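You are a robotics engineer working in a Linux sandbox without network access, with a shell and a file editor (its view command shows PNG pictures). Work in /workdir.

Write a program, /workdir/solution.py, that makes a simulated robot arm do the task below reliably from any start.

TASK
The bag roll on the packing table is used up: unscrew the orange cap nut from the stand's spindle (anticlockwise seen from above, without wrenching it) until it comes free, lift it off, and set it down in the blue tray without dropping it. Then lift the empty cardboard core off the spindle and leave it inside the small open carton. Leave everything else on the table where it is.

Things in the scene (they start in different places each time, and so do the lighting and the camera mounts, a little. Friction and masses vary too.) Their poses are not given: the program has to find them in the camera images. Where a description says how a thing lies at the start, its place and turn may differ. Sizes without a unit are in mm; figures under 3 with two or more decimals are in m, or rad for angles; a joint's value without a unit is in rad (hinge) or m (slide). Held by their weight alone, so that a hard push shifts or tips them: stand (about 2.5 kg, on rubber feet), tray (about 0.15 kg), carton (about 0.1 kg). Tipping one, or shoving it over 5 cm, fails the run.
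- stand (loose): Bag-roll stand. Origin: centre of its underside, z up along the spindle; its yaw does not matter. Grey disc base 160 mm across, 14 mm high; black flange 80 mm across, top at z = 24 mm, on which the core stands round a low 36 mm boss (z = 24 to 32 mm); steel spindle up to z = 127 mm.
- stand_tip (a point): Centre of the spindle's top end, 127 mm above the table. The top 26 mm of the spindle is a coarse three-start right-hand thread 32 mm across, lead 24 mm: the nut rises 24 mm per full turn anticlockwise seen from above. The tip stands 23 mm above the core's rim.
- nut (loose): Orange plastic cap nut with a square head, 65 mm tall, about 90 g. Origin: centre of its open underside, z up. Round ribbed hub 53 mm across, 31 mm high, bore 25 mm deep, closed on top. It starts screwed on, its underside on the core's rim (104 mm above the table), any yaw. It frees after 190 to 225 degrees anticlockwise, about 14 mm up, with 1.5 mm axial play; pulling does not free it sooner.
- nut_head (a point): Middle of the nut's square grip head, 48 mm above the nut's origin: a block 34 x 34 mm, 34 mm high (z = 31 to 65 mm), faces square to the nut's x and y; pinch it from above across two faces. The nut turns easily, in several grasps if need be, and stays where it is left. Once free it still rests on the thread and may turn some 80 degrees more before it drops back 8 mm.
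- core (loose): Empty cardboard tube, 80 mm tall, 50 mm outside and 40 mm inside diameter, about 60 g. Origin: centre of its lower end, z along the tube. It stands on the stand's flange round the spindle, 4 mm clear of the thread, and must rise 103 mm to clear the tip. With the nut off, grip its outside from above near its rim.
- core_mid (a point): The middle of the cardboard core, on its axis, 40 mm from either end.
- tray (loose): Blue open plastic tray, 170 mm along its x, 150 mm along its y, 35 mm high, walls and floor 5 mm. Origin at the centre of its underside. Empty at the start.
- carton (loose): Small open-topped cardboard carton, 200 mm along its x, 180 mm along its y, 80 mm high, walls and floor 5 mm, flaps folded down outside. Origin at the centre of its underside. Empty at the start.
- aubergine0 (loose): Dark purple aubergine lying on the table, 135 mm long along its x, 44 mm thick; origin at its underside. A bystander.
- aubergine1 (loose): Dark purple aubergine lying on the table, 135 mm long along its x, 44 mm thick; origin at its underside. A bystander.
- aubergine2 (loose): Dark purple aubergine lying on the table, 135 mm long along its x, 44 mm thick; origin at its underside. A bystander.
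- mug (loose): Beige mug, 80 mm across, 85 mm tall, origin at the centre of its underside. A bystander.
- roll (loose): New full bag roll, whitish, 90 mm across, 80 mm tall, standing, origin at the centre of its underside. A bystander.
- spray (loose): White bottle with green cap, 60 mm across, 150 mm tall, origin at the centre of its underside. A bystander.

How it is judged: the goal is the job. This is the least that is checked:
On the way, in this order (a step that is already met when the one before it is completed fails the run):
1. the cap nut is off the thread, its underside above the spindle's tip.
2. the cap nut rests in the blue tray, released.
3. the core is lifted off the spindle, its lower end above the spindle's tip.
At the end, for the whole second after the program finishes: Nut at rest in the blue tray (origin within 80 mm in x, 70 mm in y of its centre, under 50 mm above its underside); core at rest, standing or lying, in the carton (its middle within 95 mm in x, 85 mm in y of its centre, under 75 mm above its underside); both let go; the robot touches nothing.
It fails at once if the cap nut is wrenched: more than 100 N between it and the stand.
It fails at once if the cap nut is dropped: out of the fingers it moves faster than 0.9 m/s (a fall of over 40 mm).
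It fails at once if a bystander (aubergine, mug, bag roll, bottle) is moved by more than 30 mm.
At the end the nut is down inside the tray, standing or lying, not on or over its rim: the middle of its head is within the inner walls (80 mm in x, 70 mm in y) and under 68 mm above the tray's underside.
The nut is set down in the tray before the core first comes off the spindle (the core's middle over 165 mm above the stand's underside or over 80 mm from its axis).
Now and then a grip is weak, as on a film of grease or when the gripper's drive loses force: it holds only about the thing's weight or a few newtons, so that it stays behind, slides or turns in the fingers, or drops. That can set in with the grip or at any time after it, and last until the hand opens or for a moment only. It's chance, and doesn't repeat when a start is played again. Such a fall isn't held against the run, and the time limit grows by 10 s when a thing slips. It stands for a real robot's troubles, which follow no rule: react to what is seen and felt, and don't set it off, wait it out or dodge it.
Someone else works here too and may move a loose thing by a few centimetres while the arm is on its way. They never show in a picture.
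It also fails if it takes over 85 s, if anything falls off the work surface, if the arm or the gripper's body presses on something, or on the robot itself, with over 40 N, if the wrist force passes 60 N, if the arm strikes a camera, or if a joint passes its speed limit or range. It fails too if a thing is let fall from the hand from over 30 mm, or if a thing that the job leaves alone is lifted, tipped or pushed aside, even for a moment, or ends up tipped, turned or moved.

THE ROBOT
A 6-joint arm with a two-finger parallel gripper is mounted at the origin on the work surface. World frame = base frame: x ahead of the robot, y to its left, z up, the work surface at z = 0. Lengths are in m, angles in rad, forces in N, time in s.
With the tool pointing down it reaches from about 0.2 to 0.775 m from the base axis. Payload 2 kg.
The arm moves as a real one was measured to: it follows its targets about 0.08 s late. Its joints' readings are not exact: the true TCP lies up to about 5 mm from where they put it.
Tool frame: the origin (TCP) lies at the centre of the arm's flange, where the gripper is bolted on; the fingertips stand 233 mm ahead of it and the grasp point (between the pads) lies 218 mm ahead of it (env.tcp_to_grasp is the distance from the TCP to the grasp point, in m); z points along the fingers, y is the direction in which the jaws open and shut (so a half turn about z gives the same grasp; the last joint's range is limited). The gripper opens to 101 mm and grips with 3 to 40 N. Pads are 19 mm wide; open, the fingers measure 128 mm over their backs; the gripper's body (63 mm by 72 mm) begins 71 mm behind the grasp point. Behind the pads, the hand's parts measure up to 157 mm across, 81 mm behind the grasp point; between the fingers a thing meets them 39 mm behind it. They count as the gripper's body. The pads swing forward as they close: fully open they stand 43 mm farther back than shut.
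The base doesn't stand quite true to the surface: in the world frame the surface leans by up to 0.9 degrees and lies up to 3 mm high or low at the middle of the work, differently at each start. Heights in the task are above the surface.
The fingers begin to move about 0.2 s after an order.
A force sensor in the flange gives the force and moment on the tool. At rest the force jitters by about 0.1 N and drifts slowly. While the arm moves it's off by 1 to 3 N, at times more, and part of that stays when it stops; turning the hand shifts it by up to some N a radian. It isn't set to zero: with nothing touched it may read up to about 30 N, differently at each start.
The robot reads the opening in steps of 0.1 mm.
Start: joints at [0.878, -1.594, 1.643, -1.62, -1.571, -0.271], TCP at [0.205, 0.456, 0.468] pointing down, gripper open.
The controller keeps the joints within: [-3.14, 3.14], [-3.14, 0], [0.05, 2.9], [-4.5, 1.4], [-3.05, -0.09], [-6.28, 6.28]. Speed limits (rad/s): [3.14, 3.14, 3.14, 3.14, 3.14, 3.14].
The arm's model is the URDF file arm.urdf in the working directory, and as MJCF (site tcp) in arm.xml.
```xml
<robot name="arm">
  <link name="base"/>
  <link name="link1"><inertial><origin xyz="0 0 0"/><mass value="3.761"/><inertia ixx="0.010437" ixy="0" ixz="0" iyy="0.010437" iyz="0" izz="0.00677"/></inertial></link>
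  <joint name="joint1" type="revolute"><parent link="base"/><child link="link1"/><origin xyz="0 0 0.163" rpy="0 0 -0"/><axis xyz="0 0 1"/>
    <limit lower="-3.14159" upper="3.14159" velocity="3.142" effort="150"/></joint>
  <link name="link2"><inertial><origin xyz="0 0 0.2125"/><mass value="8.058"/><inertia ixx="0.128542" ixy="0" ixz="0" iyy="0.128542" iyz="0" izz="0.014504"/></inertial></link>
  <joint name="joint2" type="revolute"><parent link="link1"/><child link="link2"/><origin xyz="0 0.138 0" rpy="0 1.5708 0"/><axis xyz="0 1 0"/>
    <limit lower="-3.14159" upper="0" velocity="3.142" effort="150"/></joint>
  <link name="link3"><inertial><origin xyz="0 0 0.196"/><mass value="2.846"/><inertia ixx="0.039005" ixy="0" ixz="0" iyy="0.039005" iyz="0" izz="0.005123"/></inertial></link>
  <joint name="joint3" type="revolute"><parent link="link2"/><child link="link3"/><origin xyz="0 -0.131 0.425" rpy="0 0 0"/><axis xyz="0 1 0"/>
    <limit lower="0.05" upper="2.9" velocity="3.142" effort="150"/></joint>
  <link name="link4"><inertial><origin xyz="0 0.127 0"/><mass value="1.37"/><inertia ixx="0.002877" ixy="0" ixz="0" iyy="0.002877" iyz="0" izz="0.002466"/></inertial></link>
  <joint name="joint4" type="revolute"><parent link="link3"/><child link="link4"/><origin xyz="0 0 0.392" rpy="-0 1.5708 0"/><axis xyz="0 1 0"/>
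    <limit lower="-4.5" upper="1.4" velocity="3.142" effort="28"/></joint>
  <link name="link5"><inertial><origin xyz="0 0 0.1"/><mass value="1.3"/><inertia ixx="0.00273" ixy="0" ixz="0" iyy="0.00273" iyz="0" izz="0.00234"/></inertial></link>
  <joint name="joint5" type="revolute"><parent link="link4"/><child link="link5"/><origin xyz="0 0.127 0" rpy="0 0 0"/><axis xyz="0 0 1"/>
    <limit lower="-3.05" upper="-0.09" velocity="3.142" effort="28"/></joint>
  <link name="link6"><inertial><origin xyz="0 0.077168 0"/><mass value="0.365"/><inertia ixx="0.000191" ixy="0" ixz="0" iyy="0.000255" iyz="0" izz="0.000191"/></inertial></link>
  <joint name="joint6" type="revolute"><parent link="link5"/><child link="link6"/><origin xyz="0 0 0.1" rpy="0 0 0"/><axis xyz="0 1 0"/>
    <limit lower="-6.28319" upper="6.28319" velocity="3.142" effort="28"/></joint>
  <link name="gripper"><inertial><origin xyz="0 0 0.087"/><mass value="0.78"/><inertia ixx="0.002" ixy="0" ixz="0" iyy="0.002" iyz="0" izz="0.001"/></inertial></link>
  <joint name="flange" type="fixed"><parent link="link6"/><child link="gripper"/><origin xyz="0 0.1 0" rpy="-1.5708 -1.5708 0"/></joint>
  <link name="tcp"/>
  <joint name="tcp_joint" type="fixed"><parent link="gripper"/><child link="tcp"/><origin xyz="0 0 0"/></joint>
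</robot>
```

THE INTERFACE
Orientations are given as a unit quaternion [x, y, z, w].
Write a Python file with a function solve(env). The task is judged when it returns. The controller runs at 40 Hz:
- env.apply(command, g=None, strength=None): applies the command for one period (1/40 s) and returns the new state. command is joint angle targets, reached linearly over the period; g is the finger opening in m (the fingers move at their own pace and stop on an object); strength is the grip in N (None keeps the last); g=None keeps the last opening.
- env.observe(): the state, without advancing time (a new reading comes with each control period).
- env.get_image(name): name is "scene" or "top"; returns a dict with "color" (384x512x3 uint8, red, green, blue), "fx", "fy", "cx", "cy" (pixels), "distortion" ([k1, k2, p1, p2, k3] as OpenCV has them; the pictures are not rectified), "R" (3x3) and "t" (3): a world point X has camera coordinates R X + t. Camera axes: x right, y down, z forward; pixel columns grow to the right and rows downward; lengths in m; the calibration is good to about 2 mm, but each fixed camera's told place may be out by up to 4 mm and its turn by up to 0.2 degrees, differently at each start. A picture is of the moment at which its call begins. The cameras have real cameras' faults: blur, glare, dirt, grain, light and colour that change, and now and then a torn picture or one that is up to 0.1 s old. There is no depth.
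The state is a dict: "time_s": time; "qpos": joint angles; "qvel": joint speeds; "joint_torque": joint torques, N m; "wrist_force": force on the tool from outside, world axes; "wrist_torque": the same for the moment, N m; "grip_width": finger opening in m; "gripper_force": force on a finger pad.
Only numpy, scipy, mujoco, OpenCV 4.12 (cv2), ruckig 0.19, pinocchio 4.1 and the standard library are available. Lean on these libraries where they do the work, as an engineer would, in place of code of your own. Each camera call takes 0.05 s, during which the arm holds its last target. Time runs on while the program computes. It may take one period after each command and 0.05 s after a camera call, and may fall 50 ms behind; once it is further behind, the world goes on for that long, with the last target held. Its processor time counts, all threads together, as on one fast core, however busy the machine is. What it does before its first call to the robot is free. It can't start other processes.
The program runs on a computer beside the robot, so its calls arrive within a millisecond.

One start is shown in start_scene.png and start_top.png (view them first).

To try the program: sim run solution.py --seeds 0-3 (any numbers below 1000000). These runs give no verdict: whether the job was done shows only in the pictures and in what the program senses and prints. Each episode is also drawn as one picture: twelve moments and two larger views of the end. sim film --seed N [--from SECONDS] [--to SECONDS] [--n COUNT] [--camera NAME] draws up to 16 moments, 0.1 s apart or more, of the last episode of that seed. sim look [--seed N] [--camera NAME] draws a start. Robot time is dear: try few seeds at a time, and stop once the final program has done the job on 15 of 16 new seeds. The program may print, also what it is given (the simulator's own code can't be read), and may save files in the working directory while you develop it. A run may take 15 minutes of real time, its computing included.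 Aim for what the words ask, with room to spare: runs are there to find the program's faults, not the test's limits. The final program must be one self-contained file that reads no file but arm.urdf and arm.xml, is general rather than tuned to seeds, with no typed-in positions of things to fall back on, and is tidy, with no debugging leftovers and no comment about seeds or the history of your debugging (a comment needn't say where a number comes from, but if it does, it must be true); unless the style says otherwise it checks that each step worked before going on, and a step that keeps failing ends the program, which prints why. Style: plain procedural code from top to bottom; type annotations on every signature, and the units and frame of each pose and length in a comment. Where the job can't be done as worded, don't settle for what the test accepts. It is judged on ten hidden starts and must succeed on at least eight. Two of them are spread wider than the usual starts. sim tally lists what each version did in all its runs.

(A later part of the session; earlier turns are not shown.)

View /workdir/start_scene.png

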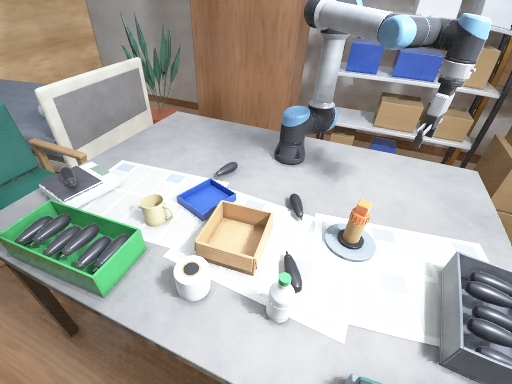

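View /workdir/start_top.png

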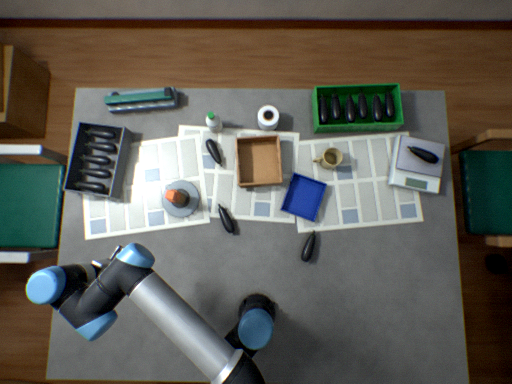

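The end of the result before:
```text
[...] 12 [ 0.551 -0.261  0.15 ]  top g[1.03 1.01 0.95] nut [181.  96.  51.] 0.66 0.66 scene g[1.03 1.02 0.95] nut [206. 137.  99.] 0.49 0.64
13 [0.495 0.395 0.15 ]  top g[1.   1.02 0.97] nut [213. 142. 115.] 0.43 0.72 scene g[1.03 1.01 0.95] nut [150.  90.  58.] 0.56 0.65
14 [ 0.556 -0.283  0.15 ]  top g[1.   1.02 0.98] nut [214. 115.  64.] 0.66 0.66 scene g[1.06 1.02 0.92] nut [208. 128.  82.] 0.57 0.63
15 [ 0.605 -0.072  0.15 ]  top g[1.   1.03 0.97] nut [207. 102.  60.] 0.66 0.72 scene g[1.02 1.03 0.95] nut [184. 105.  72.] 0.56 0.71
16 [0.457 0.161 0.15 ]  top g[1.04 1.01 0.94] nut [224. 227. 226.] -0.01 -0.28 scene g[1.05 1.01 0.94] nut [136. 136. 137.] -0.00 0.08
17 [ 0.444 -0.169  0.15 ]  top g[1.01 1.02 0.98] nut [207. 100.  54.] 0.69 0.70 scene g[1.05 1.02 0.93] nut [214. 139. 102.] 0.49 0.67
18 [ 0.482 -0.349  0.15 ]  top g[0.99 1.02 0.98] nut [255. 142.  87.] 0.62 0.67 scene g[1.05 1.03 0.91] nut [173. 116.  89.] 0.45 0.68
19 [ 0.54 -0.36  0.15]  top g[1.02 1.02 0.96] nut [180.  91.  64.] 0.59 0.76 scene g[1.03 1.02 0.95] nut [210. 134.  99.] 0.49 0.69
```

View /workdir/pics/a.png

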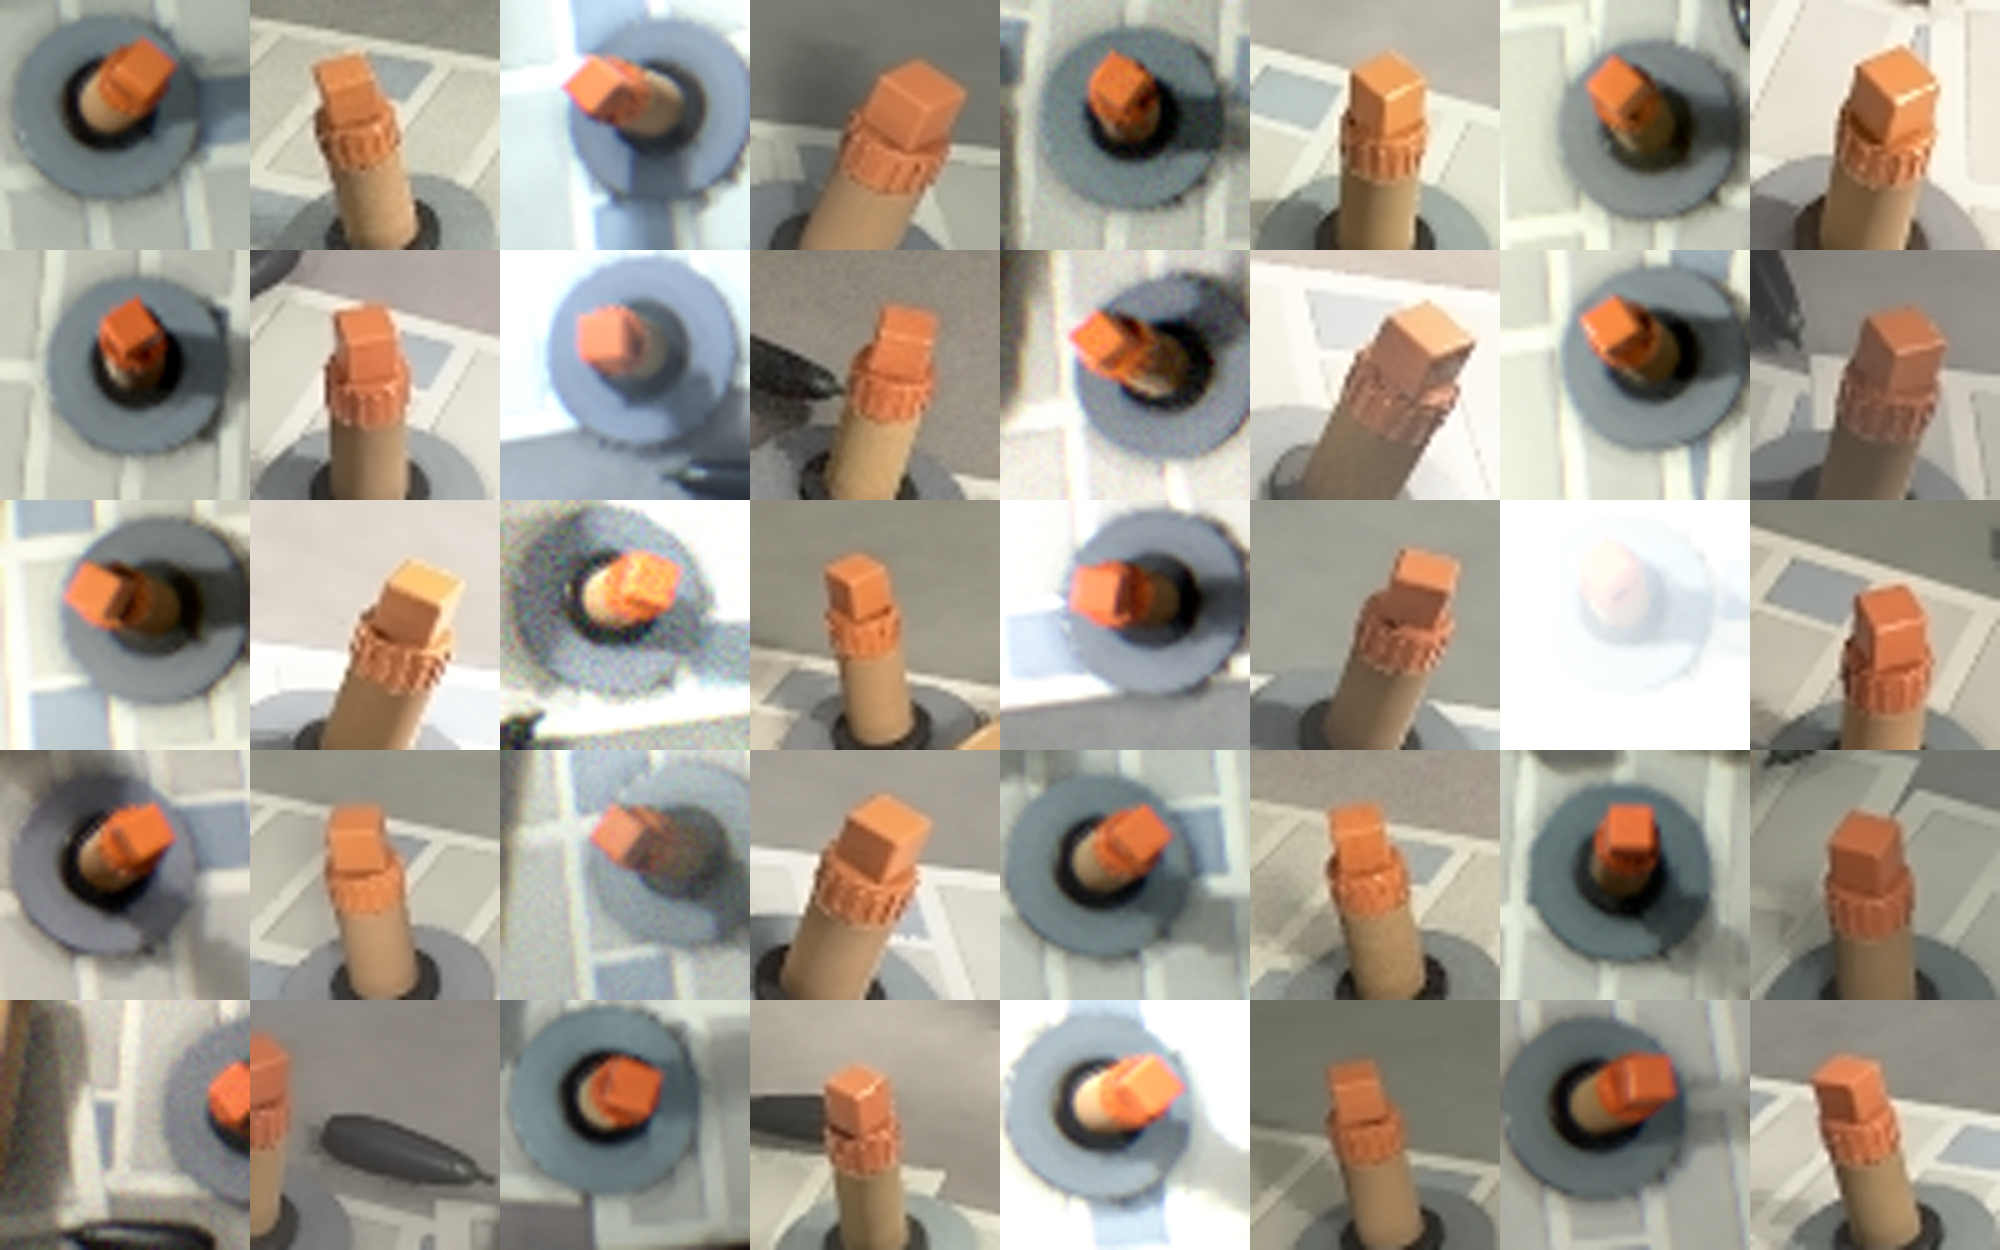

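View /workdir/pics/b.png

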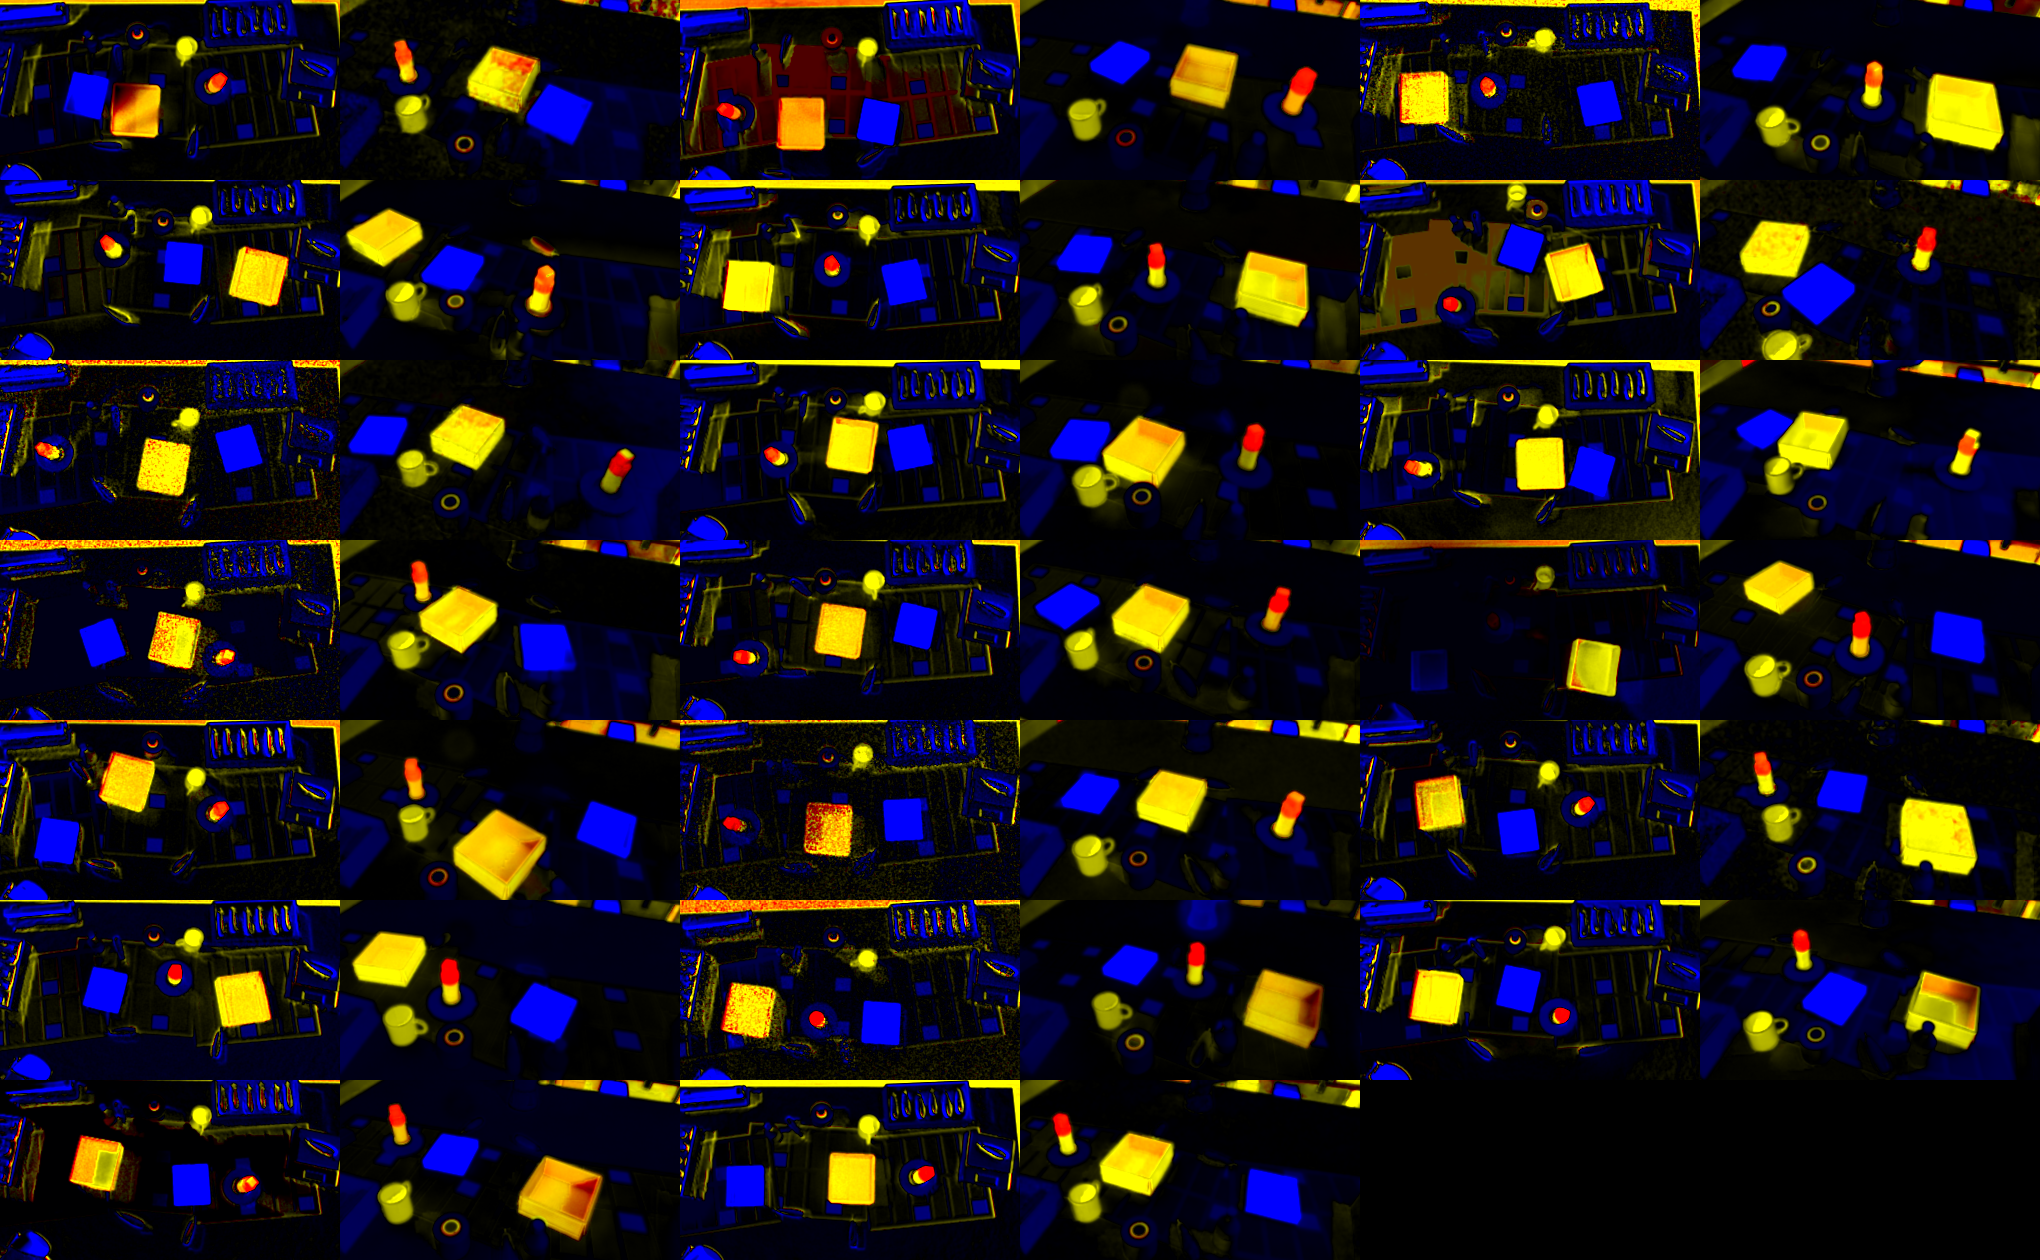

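```bash
cd /workdir; cat > dev/p1.py <<'E'
"""Unscrew the cap nut into the blue tray, then move the empty core into the carton.

Units are m, rad, N and s. Every position is in the world (base) frame, unless its comment says otherwise.
  hand pose:  [x, y, z, yaw] of the grasp point of the shut fingers, tool pointing down;
              yaw is the heading along which the jaws open.
  thing pose: [x, y, z, yaw, tilt] of the thing's origin; its own z axis leans by tilt from
              the vertical towards the heading yaw.
"""
from typing import Any, Callable

import cv2
import mujoco
import numpy as np
import ruckig
from scipy.optimize import minimize
from scipy.spatial.transform import Rotation

Array = np.ndarray
Robot = dict[str, Any]  # the connection, the arm's model, the last targets and the last readings
View = dict[str, Any]  # one camera's calibration and colour maps
Solid = list[Array]  # convex parts, each given by its corners (n x 3, m)

# Sizes of the things in m, each in the thing's own frame.
TRAY_SIZE = np.array([0.170, 0.150, 0.035])
CARTON_SIZE = np.array([0.200, 0.180, 0.080])
WALL = 0.005  # walls and floors of the tray and the carton
BASE_RADIUS, BASE_HEIGHT = 0.080, 0.014
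FLANGE_RADIUS, FLANGE_TOP = 0.040, 0.024
SPINDLE_RADIUS, SPINDLE_TIP = 0.016, 0.127
CORE_RADIUS, CORE_HEIGHT = 0.025, 0.080
HUB_RADIUS, HUB_HEIGHT = 0.0265, 0.031
HEAD_WIDTH, NUT_HEIGHT = 0.034, 0.065
NUT_SEAT = FLANGE_TOP + CORE_HEIGHT  # underside of the screwed-on nut, stand frame
LEAD = 0.024 / (2 * np.pi)  # m of rise per rad

PERIOD = 0.025  # s
REACH = (0.20, 0.79)  # m from the base axis
#MOTION_CONSTANTS

# ---------------------------------------------------------------- shapes


def cylinder(radius: float, bottom: float, top: float) -> Array:
    """Corners of a cylinder round the z axis; lengths in m, own frame."""
    turn = np.linspace(0, 2 * np.pi, 16, endpoint=False)
    return np.array([[radius * np.cos(a), radius * np.sin(a), z] for z in (bottom, top) for a in turn])


def block(length: float, width: float, bottom: float, top: float) -> Array:
    """Corners of a block centred on the z axis; lengths in m, own frame."""
    return np.array([[x * length, y * width, z] for z in (bottom, top) for x in (-0.5, 0.5) for y in (-0.5, 0.5)])


NUT = [cylinder(HUB_RADIUS, 0, HUB_HEIGHT), block(HEAD_WIDTH, HEAD_WIDTH, HUB_HEIGHT, NUT_HEIGHT)]
CORE = [cylinder(CORE_RADIUS, 0, CORE_HEIGHT)]
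TRAY = [block(TRAY_SIZE[0], TRAY_SIZE[1], 0, TRAY_SIZE[2])]
CARTON = [block(CARTON_SIZE[0], CARTON_SIZE[1], 0, CARTON_SIZE[2])]
STAND_WITH_CORE = [cylinder(CORE_RADIUS, FLANGE_TOP, NUT_SEAT)]  # only the coloured parts, stand frame
STAND_WITH_NUT = STAND_WITH_CORE + [part + [0, 0, NUT_SEAT] for part in NUT]


def heading(yaw: float) -> Array:
    """Level unit vector at yaw (rad), world frame."""
    return np.array([np.cos(yaw), np.sin(yaw), 0.0])


def placed(solid: Solid, pose: Array) -> Solid:
    """Take a solid from its own frame to the world frame, given its thing pose."""
    cy, sy, ct, st = np.cos(pose[3]), np.sin(pose[3]), np.cos(pose[4]), np.sin(pose[4])
    turn = np.array([[cy * ct, -sy, cy * st], [sy * ct, cy, sy * st], [-st, 0, ct]])
    return [part @ turn.T + pose[:3] for part in solid]


# ---------------------------------------------------------------- seeing


def project(view: View, points: Array) -> Array:
    """Pixels (column, row) in the rectified picture of world points (n x 3, m)."""
    rays = (points @ view["R"].T + view["t"]) @ view["K"].T
    return rays[:, :2] / rays[:, 2:]


def outline(view: View, solid: Solid, window: tuple[int, int, int, int], zoom: int = 1) -> Array:
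    """Share of each pixel of the window (left, top, width, height) that a world-frame solid covers."""
    canvas = np.zeros((window[3] * zoom, window[2] * zoom), np.uint8)
    for part in solid:
        corners = (project(view, part) - window[:2] + 0.5) * zoom - 0.5
        cv2.fillConvexPoly(canvas, cv2.convexHull(np.rint(corners * 16).astype(np.int32)), 255, cv2.LINE_AA, 4)
    return cv2.resize(canvas, window[2:], interpolation=cv2.INTER_AREA).astype(np.float32) / 255


def arm_mask(view: View, balls: Array) -> Array:
    """Pixels that the arm may cover; balls holds rows [x, y, z, radius] in m, world frame."""
    mask = np.zeros(view["window"][:1:-1], np.uint8)
    depths = balls[:, :3] @ view["R"][2] + view["t"][2]
    for pixel, radius in zip(project(view, balls[:, :3]), view["K"][0, 0] * balls[:, 3] / depths):
        cv2.circle(mask, (round(pixel[0]), round(pixel[1])), round(radius), 1, -1)
    return mask > 0


def make_view(shots: list[dict[str, Any]], balls: Array) -> View:
    """Merge one camera's pictures into rectified, white-balanced colour maps; balls as for arm_mask."""
    first = shots[0]
    height, width = first["color"].shape[:2]
    view = {"R": first["R"], "t": first["t"], "window": (0, 0, width, height),
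            "K": np.array([[first["fx"], 0, first["cx"]], [0, first["fy"], first["cy"]], [0, 0, 1]])}
    # A mean without each pixel's extremes quietens the grain and discards a torn picture.
    stack = np.array([shot["color"] for shot in shots])
    image = (stack.sum(0, dtype=np.float32) - stack.max(0) - stack.min(0)) / (len(shots) - 2)
    image = cv2.GaussianBlur(cv2.undistort(image, view["K"], first["distortion"]), (0, 0), 0.6)
    # The table is mostly grey, which gives the colour of the light.
    table = sample(view, image, search_grid(0.0, 0.03))
    table = table[(table.max(1) <= max(235, np.percentile(table.max(1), 15))) & (table.min(1) > 0)]
    light = np.median(table / table.mean(1, keepdims=True), axis=0)
    red, green, blue = cv2.split(np.minimum(image / light, 255 / light.max()))
    level = np.maximum(np.maximum(red, green), blue) + 15
    view["warm"] = np.clip((red - blue) / level, 0.03, 0.40)
    view["red"] = np.clip((red - green) / level, 0.02, 0.45)
    view["blue"] = np.clip((blue - np.maximum(red, green)) / level, 0.04, 0.35)
    view["level"] = level
    view["clear"] = ~arm_mask(view, balls)
    return view


def search_grid(height: float, step: float) -> Array:
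    """World points (n x 3, m), step apart, at one height over the part of the table within reach."""
    x, y = np.meshgrid(np.arange(0.15, REACH[1], step), np.arange(-0.65, 0.65, step))
    inside = (np.hypot(x, y) > REACH[0]) & (np.hypot(x, y) < REACH[1] + 0.03)
    return np.column_stack([x[inside], y[inside], np.full(inside.sum(), height)])


def sample(view: View, image: Array, points: Array) -> Array:
    """Values of a rectified image at world points (n x 3, m)."""
    column, row = np.rint(project(view, points)).astype(int).T
    return image[row.clip(0, image.shape[0] - 1), column.clip(0, image.shape[1] - 1)]


def without(views: list[View], solid: Solid) -> list[View]:
    """The views with the colour of a known world-frame solid taken out, so that it can't distract."""
    result = []
    for view in views:
        cover = outline(view, solid, view["window"])
        seen, around = (cover > 0.5) & view["clear"], cv2.dilate(cover, np.ones((7, 7))) > 0.5
        view = dict(view)
        for colour in ("warm", "red"):
            if seen.any():
                rest = (view[colour] - np.percentile(view[colour][seen], 75)).clip(0) + view[colour].min()
                view[colour] = np.where(around, rest, view[colour])
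        result.append(view)
    return result


def blobs(views: list[View], colour: str, height: float, size: float, count: int) -> list[Array]:
    """World places [x, y] where a patch of a colour stands out most, at a height and of a size in m."""
    grid = search_grid(height, 0.007)
    strength = np.zeros(len(grid))
    for view in views:
        sigma = 0.3 * size * view["K"][0, 0] / (grid.mean(0) @ view["R"][2] + view["t"][2])
        image = np.where(view["clear"], view[colour], view[colour].min())
        contrast = cv2.GaussianBlur(image, (0, 0), sigma) - cv2.GaussianBlur(image, (0, 0), 2.5 * sigma)
        strength += np.sqrt(sample(view, contrast, grid).clip(0) + 0.005)
    places = []
    for _ in range(count):
        places.append(grid[strength.argmax(), :2])
        strength[np.linalg.norm(grid[:, :2] - places[-1], axis=1) < size] = 0
    return places


def fit(views: list[View], colour: str, solid: Solid, guesses: list[Array]) -> tuple[Array, float]:
    """Refine x, y and yaw of the best of some neighbouring thing poses until the outline matches the colour.

    Returns the thing pose and the match: a correlation, averaged over the cameras by how much they show.
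    """
    patches = []
    for view in views:
        corners = project(view, np.vstack([np.vstack(placed(solid, guess)) for guess in guesses]))
        low = np.clip(corners.min(0) - 9, 0, np.array(view["window"][2:]) - 2).astype(int)
        high = np.clip(corners.max(0) + 10, low + 2, view["window"][2:]).astype(int)
        window = (*low.tolist(), *(high - low).tolist())
        clear = view["clear"][low[1]:high[1], low[0]:high[0]]
        if clear.mean() > 0.4:
            values = view[colour][low[1]:high[1], low[0]:high[0]][clear]
            weight = clear.mean() ** 2 * min(values.std() + 1e-4, 0.06)
            values = values - values.mean()
            patches.append((view, window, clear, values / (np.linalg.norm(values) + 1e-6), weight))
    if not patches:
        return guesses[0], 0.0

    def mismatch(pose: Array) -> float:
        """Negative match of a thing pose."""
        parts, total = placed(solid, pose), 0.0
        for camera, frame, visible, seen, share in patches:
            drawn = cv2.GaussianBlur(outline(camera, parts, frame, 3), (5, 5), 0.8)[visible]
            drawn -= drawn.mean()
            total += share * float(drawn @ seen) / (np.linalg.norm(drawn) + 1e-6)
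        return -total / sum(patch[4] for patch in patches)

    start = min(guesses, key=mismatch)
    steps = np.diag([0.006, 0.006, 0, 0.15, 0])[[0, 1, 3]]  # m, m, rad
    best = minimize(lambda u: mismatch(start + u @ steps), np.zeros(3), method="Nelder-Mead",
                    options={"initial_simplex": np.eye(4, 3), "xatol": 0.04, "fatol": 1e-3, "maxfev": 150})
    return start + best.x @ steps, -float(best.fun)


def guesses_round(place: Array, spread: float, yaws: Array) -> list[Array]:
    """Upright thing poses on the table at a world place [x, y] and spread (m) to each side of it."""
    offsets = np.array([[0, 0], [1, 0], [-1, 0], [0, 1], [0, -1]]) * spread
    return [np.array([*(place[:2] + offset), 0, yaw, 0]) for offset in offsets for yaw in yaws]


def find_box(views: list[View], colour: str, solid: Solid, size: Array) -> tuple[Array, float]:
    """Thing pose and match of the tray or the carton (size in m), searched for all over the table."""
    yaws = np.linspace(0, np.pi, 8, endpoint=False)
    fits = [fit(views, colour, solid, guesses_round(place, 0.015, yaws))
            for place in blobs(views, colour, size[2] / 2, size[1], 2)]
    pose = max(fits, key=lambda found: found[1])[0]
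    fits.append(fit(views, colour, solid, [pose + [0, 0, 0, np.pi / 2, 0]]))
    fits.append(fit(views, colour, solid, [pose]))
    return max(fits[-2:], key=lambda found: found[1])


def find_stand(views: list[View]) -> tuple[Array, float]:
    """Thing pose and match of the loaded stand, searched for all over the table; the yaw is the nut's."""
    yaws = np.linspace(0, np.pi / 2, 6, endpoint=False)
    fits = [fit(views, "warm", STAND_WITH_NUT, guesses_round(place, 0.01, yaws[:1]))
            for place in blobs(views, "red", NUT_SEAT + HUB_HEIGHT, 2 * HUB_RADIUS, 3)]
    pose = max(fits, key=lambda found: found[1])[0]
    return fit(views, "warm", STAND_WITH_NUT, [pose + [0, 0, 0, yaw, 0] for yaw in yaws])
E
cat > dev/tp.py <<'E'
import sys,pickle,time; sys.path[:0]=['dev','.']
import importlib; S=importlib.import_module(sys.argv[1]); globals().update(vars(S))
cv2.setNumThreads(1)
T=[]
for s in range(20):
    st,ims=pickle.load(open(f'data/s{s}.pkl','rb'))
    t=time.process_time()
    V=[make_view(ims[n],np.array([[0,0,0,.05]])) for n in ('scene','top')]
    res=[]
    for vs in (V,V[:1],V[1:]):
        c=find_box(vs,'warm',CARTON,CARTON_SIZE);tr=find_box(vs,'blue',TRAY,TRAY_SIZE);sd=find_stand(without(vs,placed(CARTON,c[0])))
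        res.append((c,tr,sd))
        if len(res)==1: t=time.process_time()-t
    o=f'{s:2d} {t:.2f}s'
    for k in range(3):
        o+=f' | {res[0][k][1]:.2f}'
        for j in (1,2):
            d=res[j][k][0]-res[0][k][0]; o+=f' [{d[0]*1e3:3.0f} {d[1]*1e3:3.0f} {(np.degrees(d[3])+45)%90-45:3.0f} {res[j][k][1]:.2f}]'
    print(o)
    row=[]
    for v,n in zip(V,('scene','top')):
        im=cv2.undistort(ims[n][0]['color'],v['K'],ims[n][0]['distortion'])[:,:,::-1].copy()
        for sol,(p,_) in zip((CARTON,TRAY,STAND_WITH_NUT),res[0]):
            for part in placed(sol,p): cv2.polylines(im,[cv2.convexHull((project(v,part)*16).astype(np.int32))],True,(0,255,0),1,cv2.LINE_AA,4)
        row.append(im[(90 if n=='top' else 130):(270 if n=='top' else 310),100:440])
    T.append(np.hstack(row))
T.append(T[0]*0)
cv2.imwrite('pics/b.png',np.vstack([np.hstack(T[i*3:i*3+3]) for i in range(7)]))
E
python dev/tp.py p1
```

View /workdir/pics/b.png

```text
 0 0.30s | 0.91 [ -5  -1   1 0.98] [  6   1  -0 0.87] | 0.93 [-13  -1  -0 0.99] [  6   2   0 0.98] | 0.97 [ -6  -5  -0 0.98] [  1  -0  -2 0.97]
 1 0.30s | 0.98 [  5  -1  -0 0.99] [ -2   1   0 0.99] | 0.99 [  4  -3   0 1.00] [ -2   2  -0 0.99] | 0.97 [  6  -3 -10 0.99] [  0   3  -7 0.97]
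 2 0.28s | 0.97 [ -5   2   1 0.98] [  2  -2  -0 0.97] | 0.98 [  1   6   0 0.98] [  0  -3  -1 0.99] | 0.98 [ -1   2 -27 0.98] [  0  -1 -13 0.98]
 3 0.26s | 0.98 [  4   5  -0 0.98] [ -1  -2  -0 0.99] | 0.97 [ -2   2   0 0.96] [  1  -2  -0 0.99] | 0.91 [  4   2 -28 0.96] [ -4  -5  -5 0.91]
 4 0.27s | 0.96 [ -5   3   1 0.97] [  2  -4  -0 0.97] | 0.99 [ -3  -3   0 1.00] [  1   2   0 0.99] | 0.97 [ -0   0  -1 0.97] [  0  -0  11 0.97]
 5 0.27s | 0.98 [  5  -0   0 0.99] [ -3   1   0 1.00] | 0.99 [  1   1   0 0.99] [ -1  -1   0 0.99] | 0.96 [ -4  -1   1 0.98] [  1   2  -6 0.95]
 6 0.27s | 0.97 [  0   0   0 0.97] [  0  -0  -0 0.98] | 0.99 [  0   0   1 0.98] [  0  -0   0 0.99] | 0.91 [ -3   2   4 0.89] [ -1  -2 -15 0.95]
 7 0.28s | 0.94 [ -3   1   0 0.92] [  1  -1   0 0.96] | 0.99 [ -2   1  -0 0.98] [  1  -1   0 0.99] | 0.92 [-11   2  20 0.92] [  1  -3   7 0.97]
 8 0.29s | 0.93 [  4  -0   2 0.88] [ -1   0  -0 0.99] | 0.97 [  1  -1   1 0.95] [ -0   0  -0 0.99] | 0.93 [  6   0  -1 0.97] [ -2  -5  10 0.91]
 9 0.29s | 0.92 [ -4   0   0 0.89] [  2  -1  -0 0.96] | 0.95 [ -3   1  -0 0.95] [  3  -1   1 0.97] | 0.97 [ -4  -1  -8 0.99] [  1  -2  -0 0.97]
10 0.27s | 0.99 [ -0   2   0 0.99] [  0  -1   0 0.99] | 0.99 [  1   3   0 0.99] [ -0  -2  -0 0.99] | 0.96 [ -8   3  18 0.97] [  1  -2  10 0.98]
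11 0.29s | 0.98 [  5  -0  -0 0.99] [ -2   1   0 0.98] | 0.81 [  3  -0  -0 0.99] [-13   0   0 0.38] | 0.95 [  0   0  -0 0.98] [179 -210 -23 0.88]
12 0.27s | 0.98 [  1   1  -0 0.98] [ -1  -1   0 0.98] | 0.98 [  5  -2   1 0.98] [ -2   2   0 0.99] | 0.97 [ -0  -2  -0 0.98] [ -1   2   3 0.97]
13 0.28s | 0.95 [ -2   0  -0 0.99] [  1  -1   0 0.93] | 0.99 [ -3   0   0 1.00] [  2  -0  -0 0.99] | 0.94 [ -6   0   1 0.98] [  2   4 -16 0.92]
14 0.27s | 0.97 [  1   0  -0 0.96] [ -1  -1  -0 0.97] | 0.99 [  2  -1  -0 1.00] [ -1   0   0 0.99] | 0.98 [  2   1  -3 0.98] [ -1   1   5 0.98]
15 0.28s | 0.98 [  7   4  -0 0.98] [ -3  -1  -0 0.99] | 0.99 [  0  -2  -0 0.98] [ -0   2   0 0.99] | 0.97 [  5   1  -2 0.98] [ -2   1  -2 0.98]
16 0.28s | 0.94 [  4   4  -0 0.95] [ -3  -4  -2 0.97] | 0.98 [  2   5  -0 1.00] [ -0  -2  -0 0.99] | 0.95 [  4   4  -5 0.97] [ -1  -4  -1 0.98]
17 0.30s | 0.94 [  1  -2   0 0.89] [ -0   2   1 0.99] | 0.98 [  3  -3   0 0.99] [ -1   2  -0 0.99] | 0.93 [  6  -1  23 0.97] [ -3   4  18 0.97]
18 0.29s | 0.95 [  2   3  -0 0.96] [ -1  -3  -0 0.94] | 0.99 [  2   2  -0 0.99] [ -0  -1  -0 0.99] | 0.98 [  4   4 -16 0.98] [ -0  -0  -3 0.98]
19 0.28s | 0.97 [ -3  -3   0 0.96] [  1   2  -0 0.99] | 0.97 [ -7  -1  -0 0.99] [  4   1   0 0.98] | 0.98 [ -3  -3   0 0.98] [  0   0  -1 0.98]
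```

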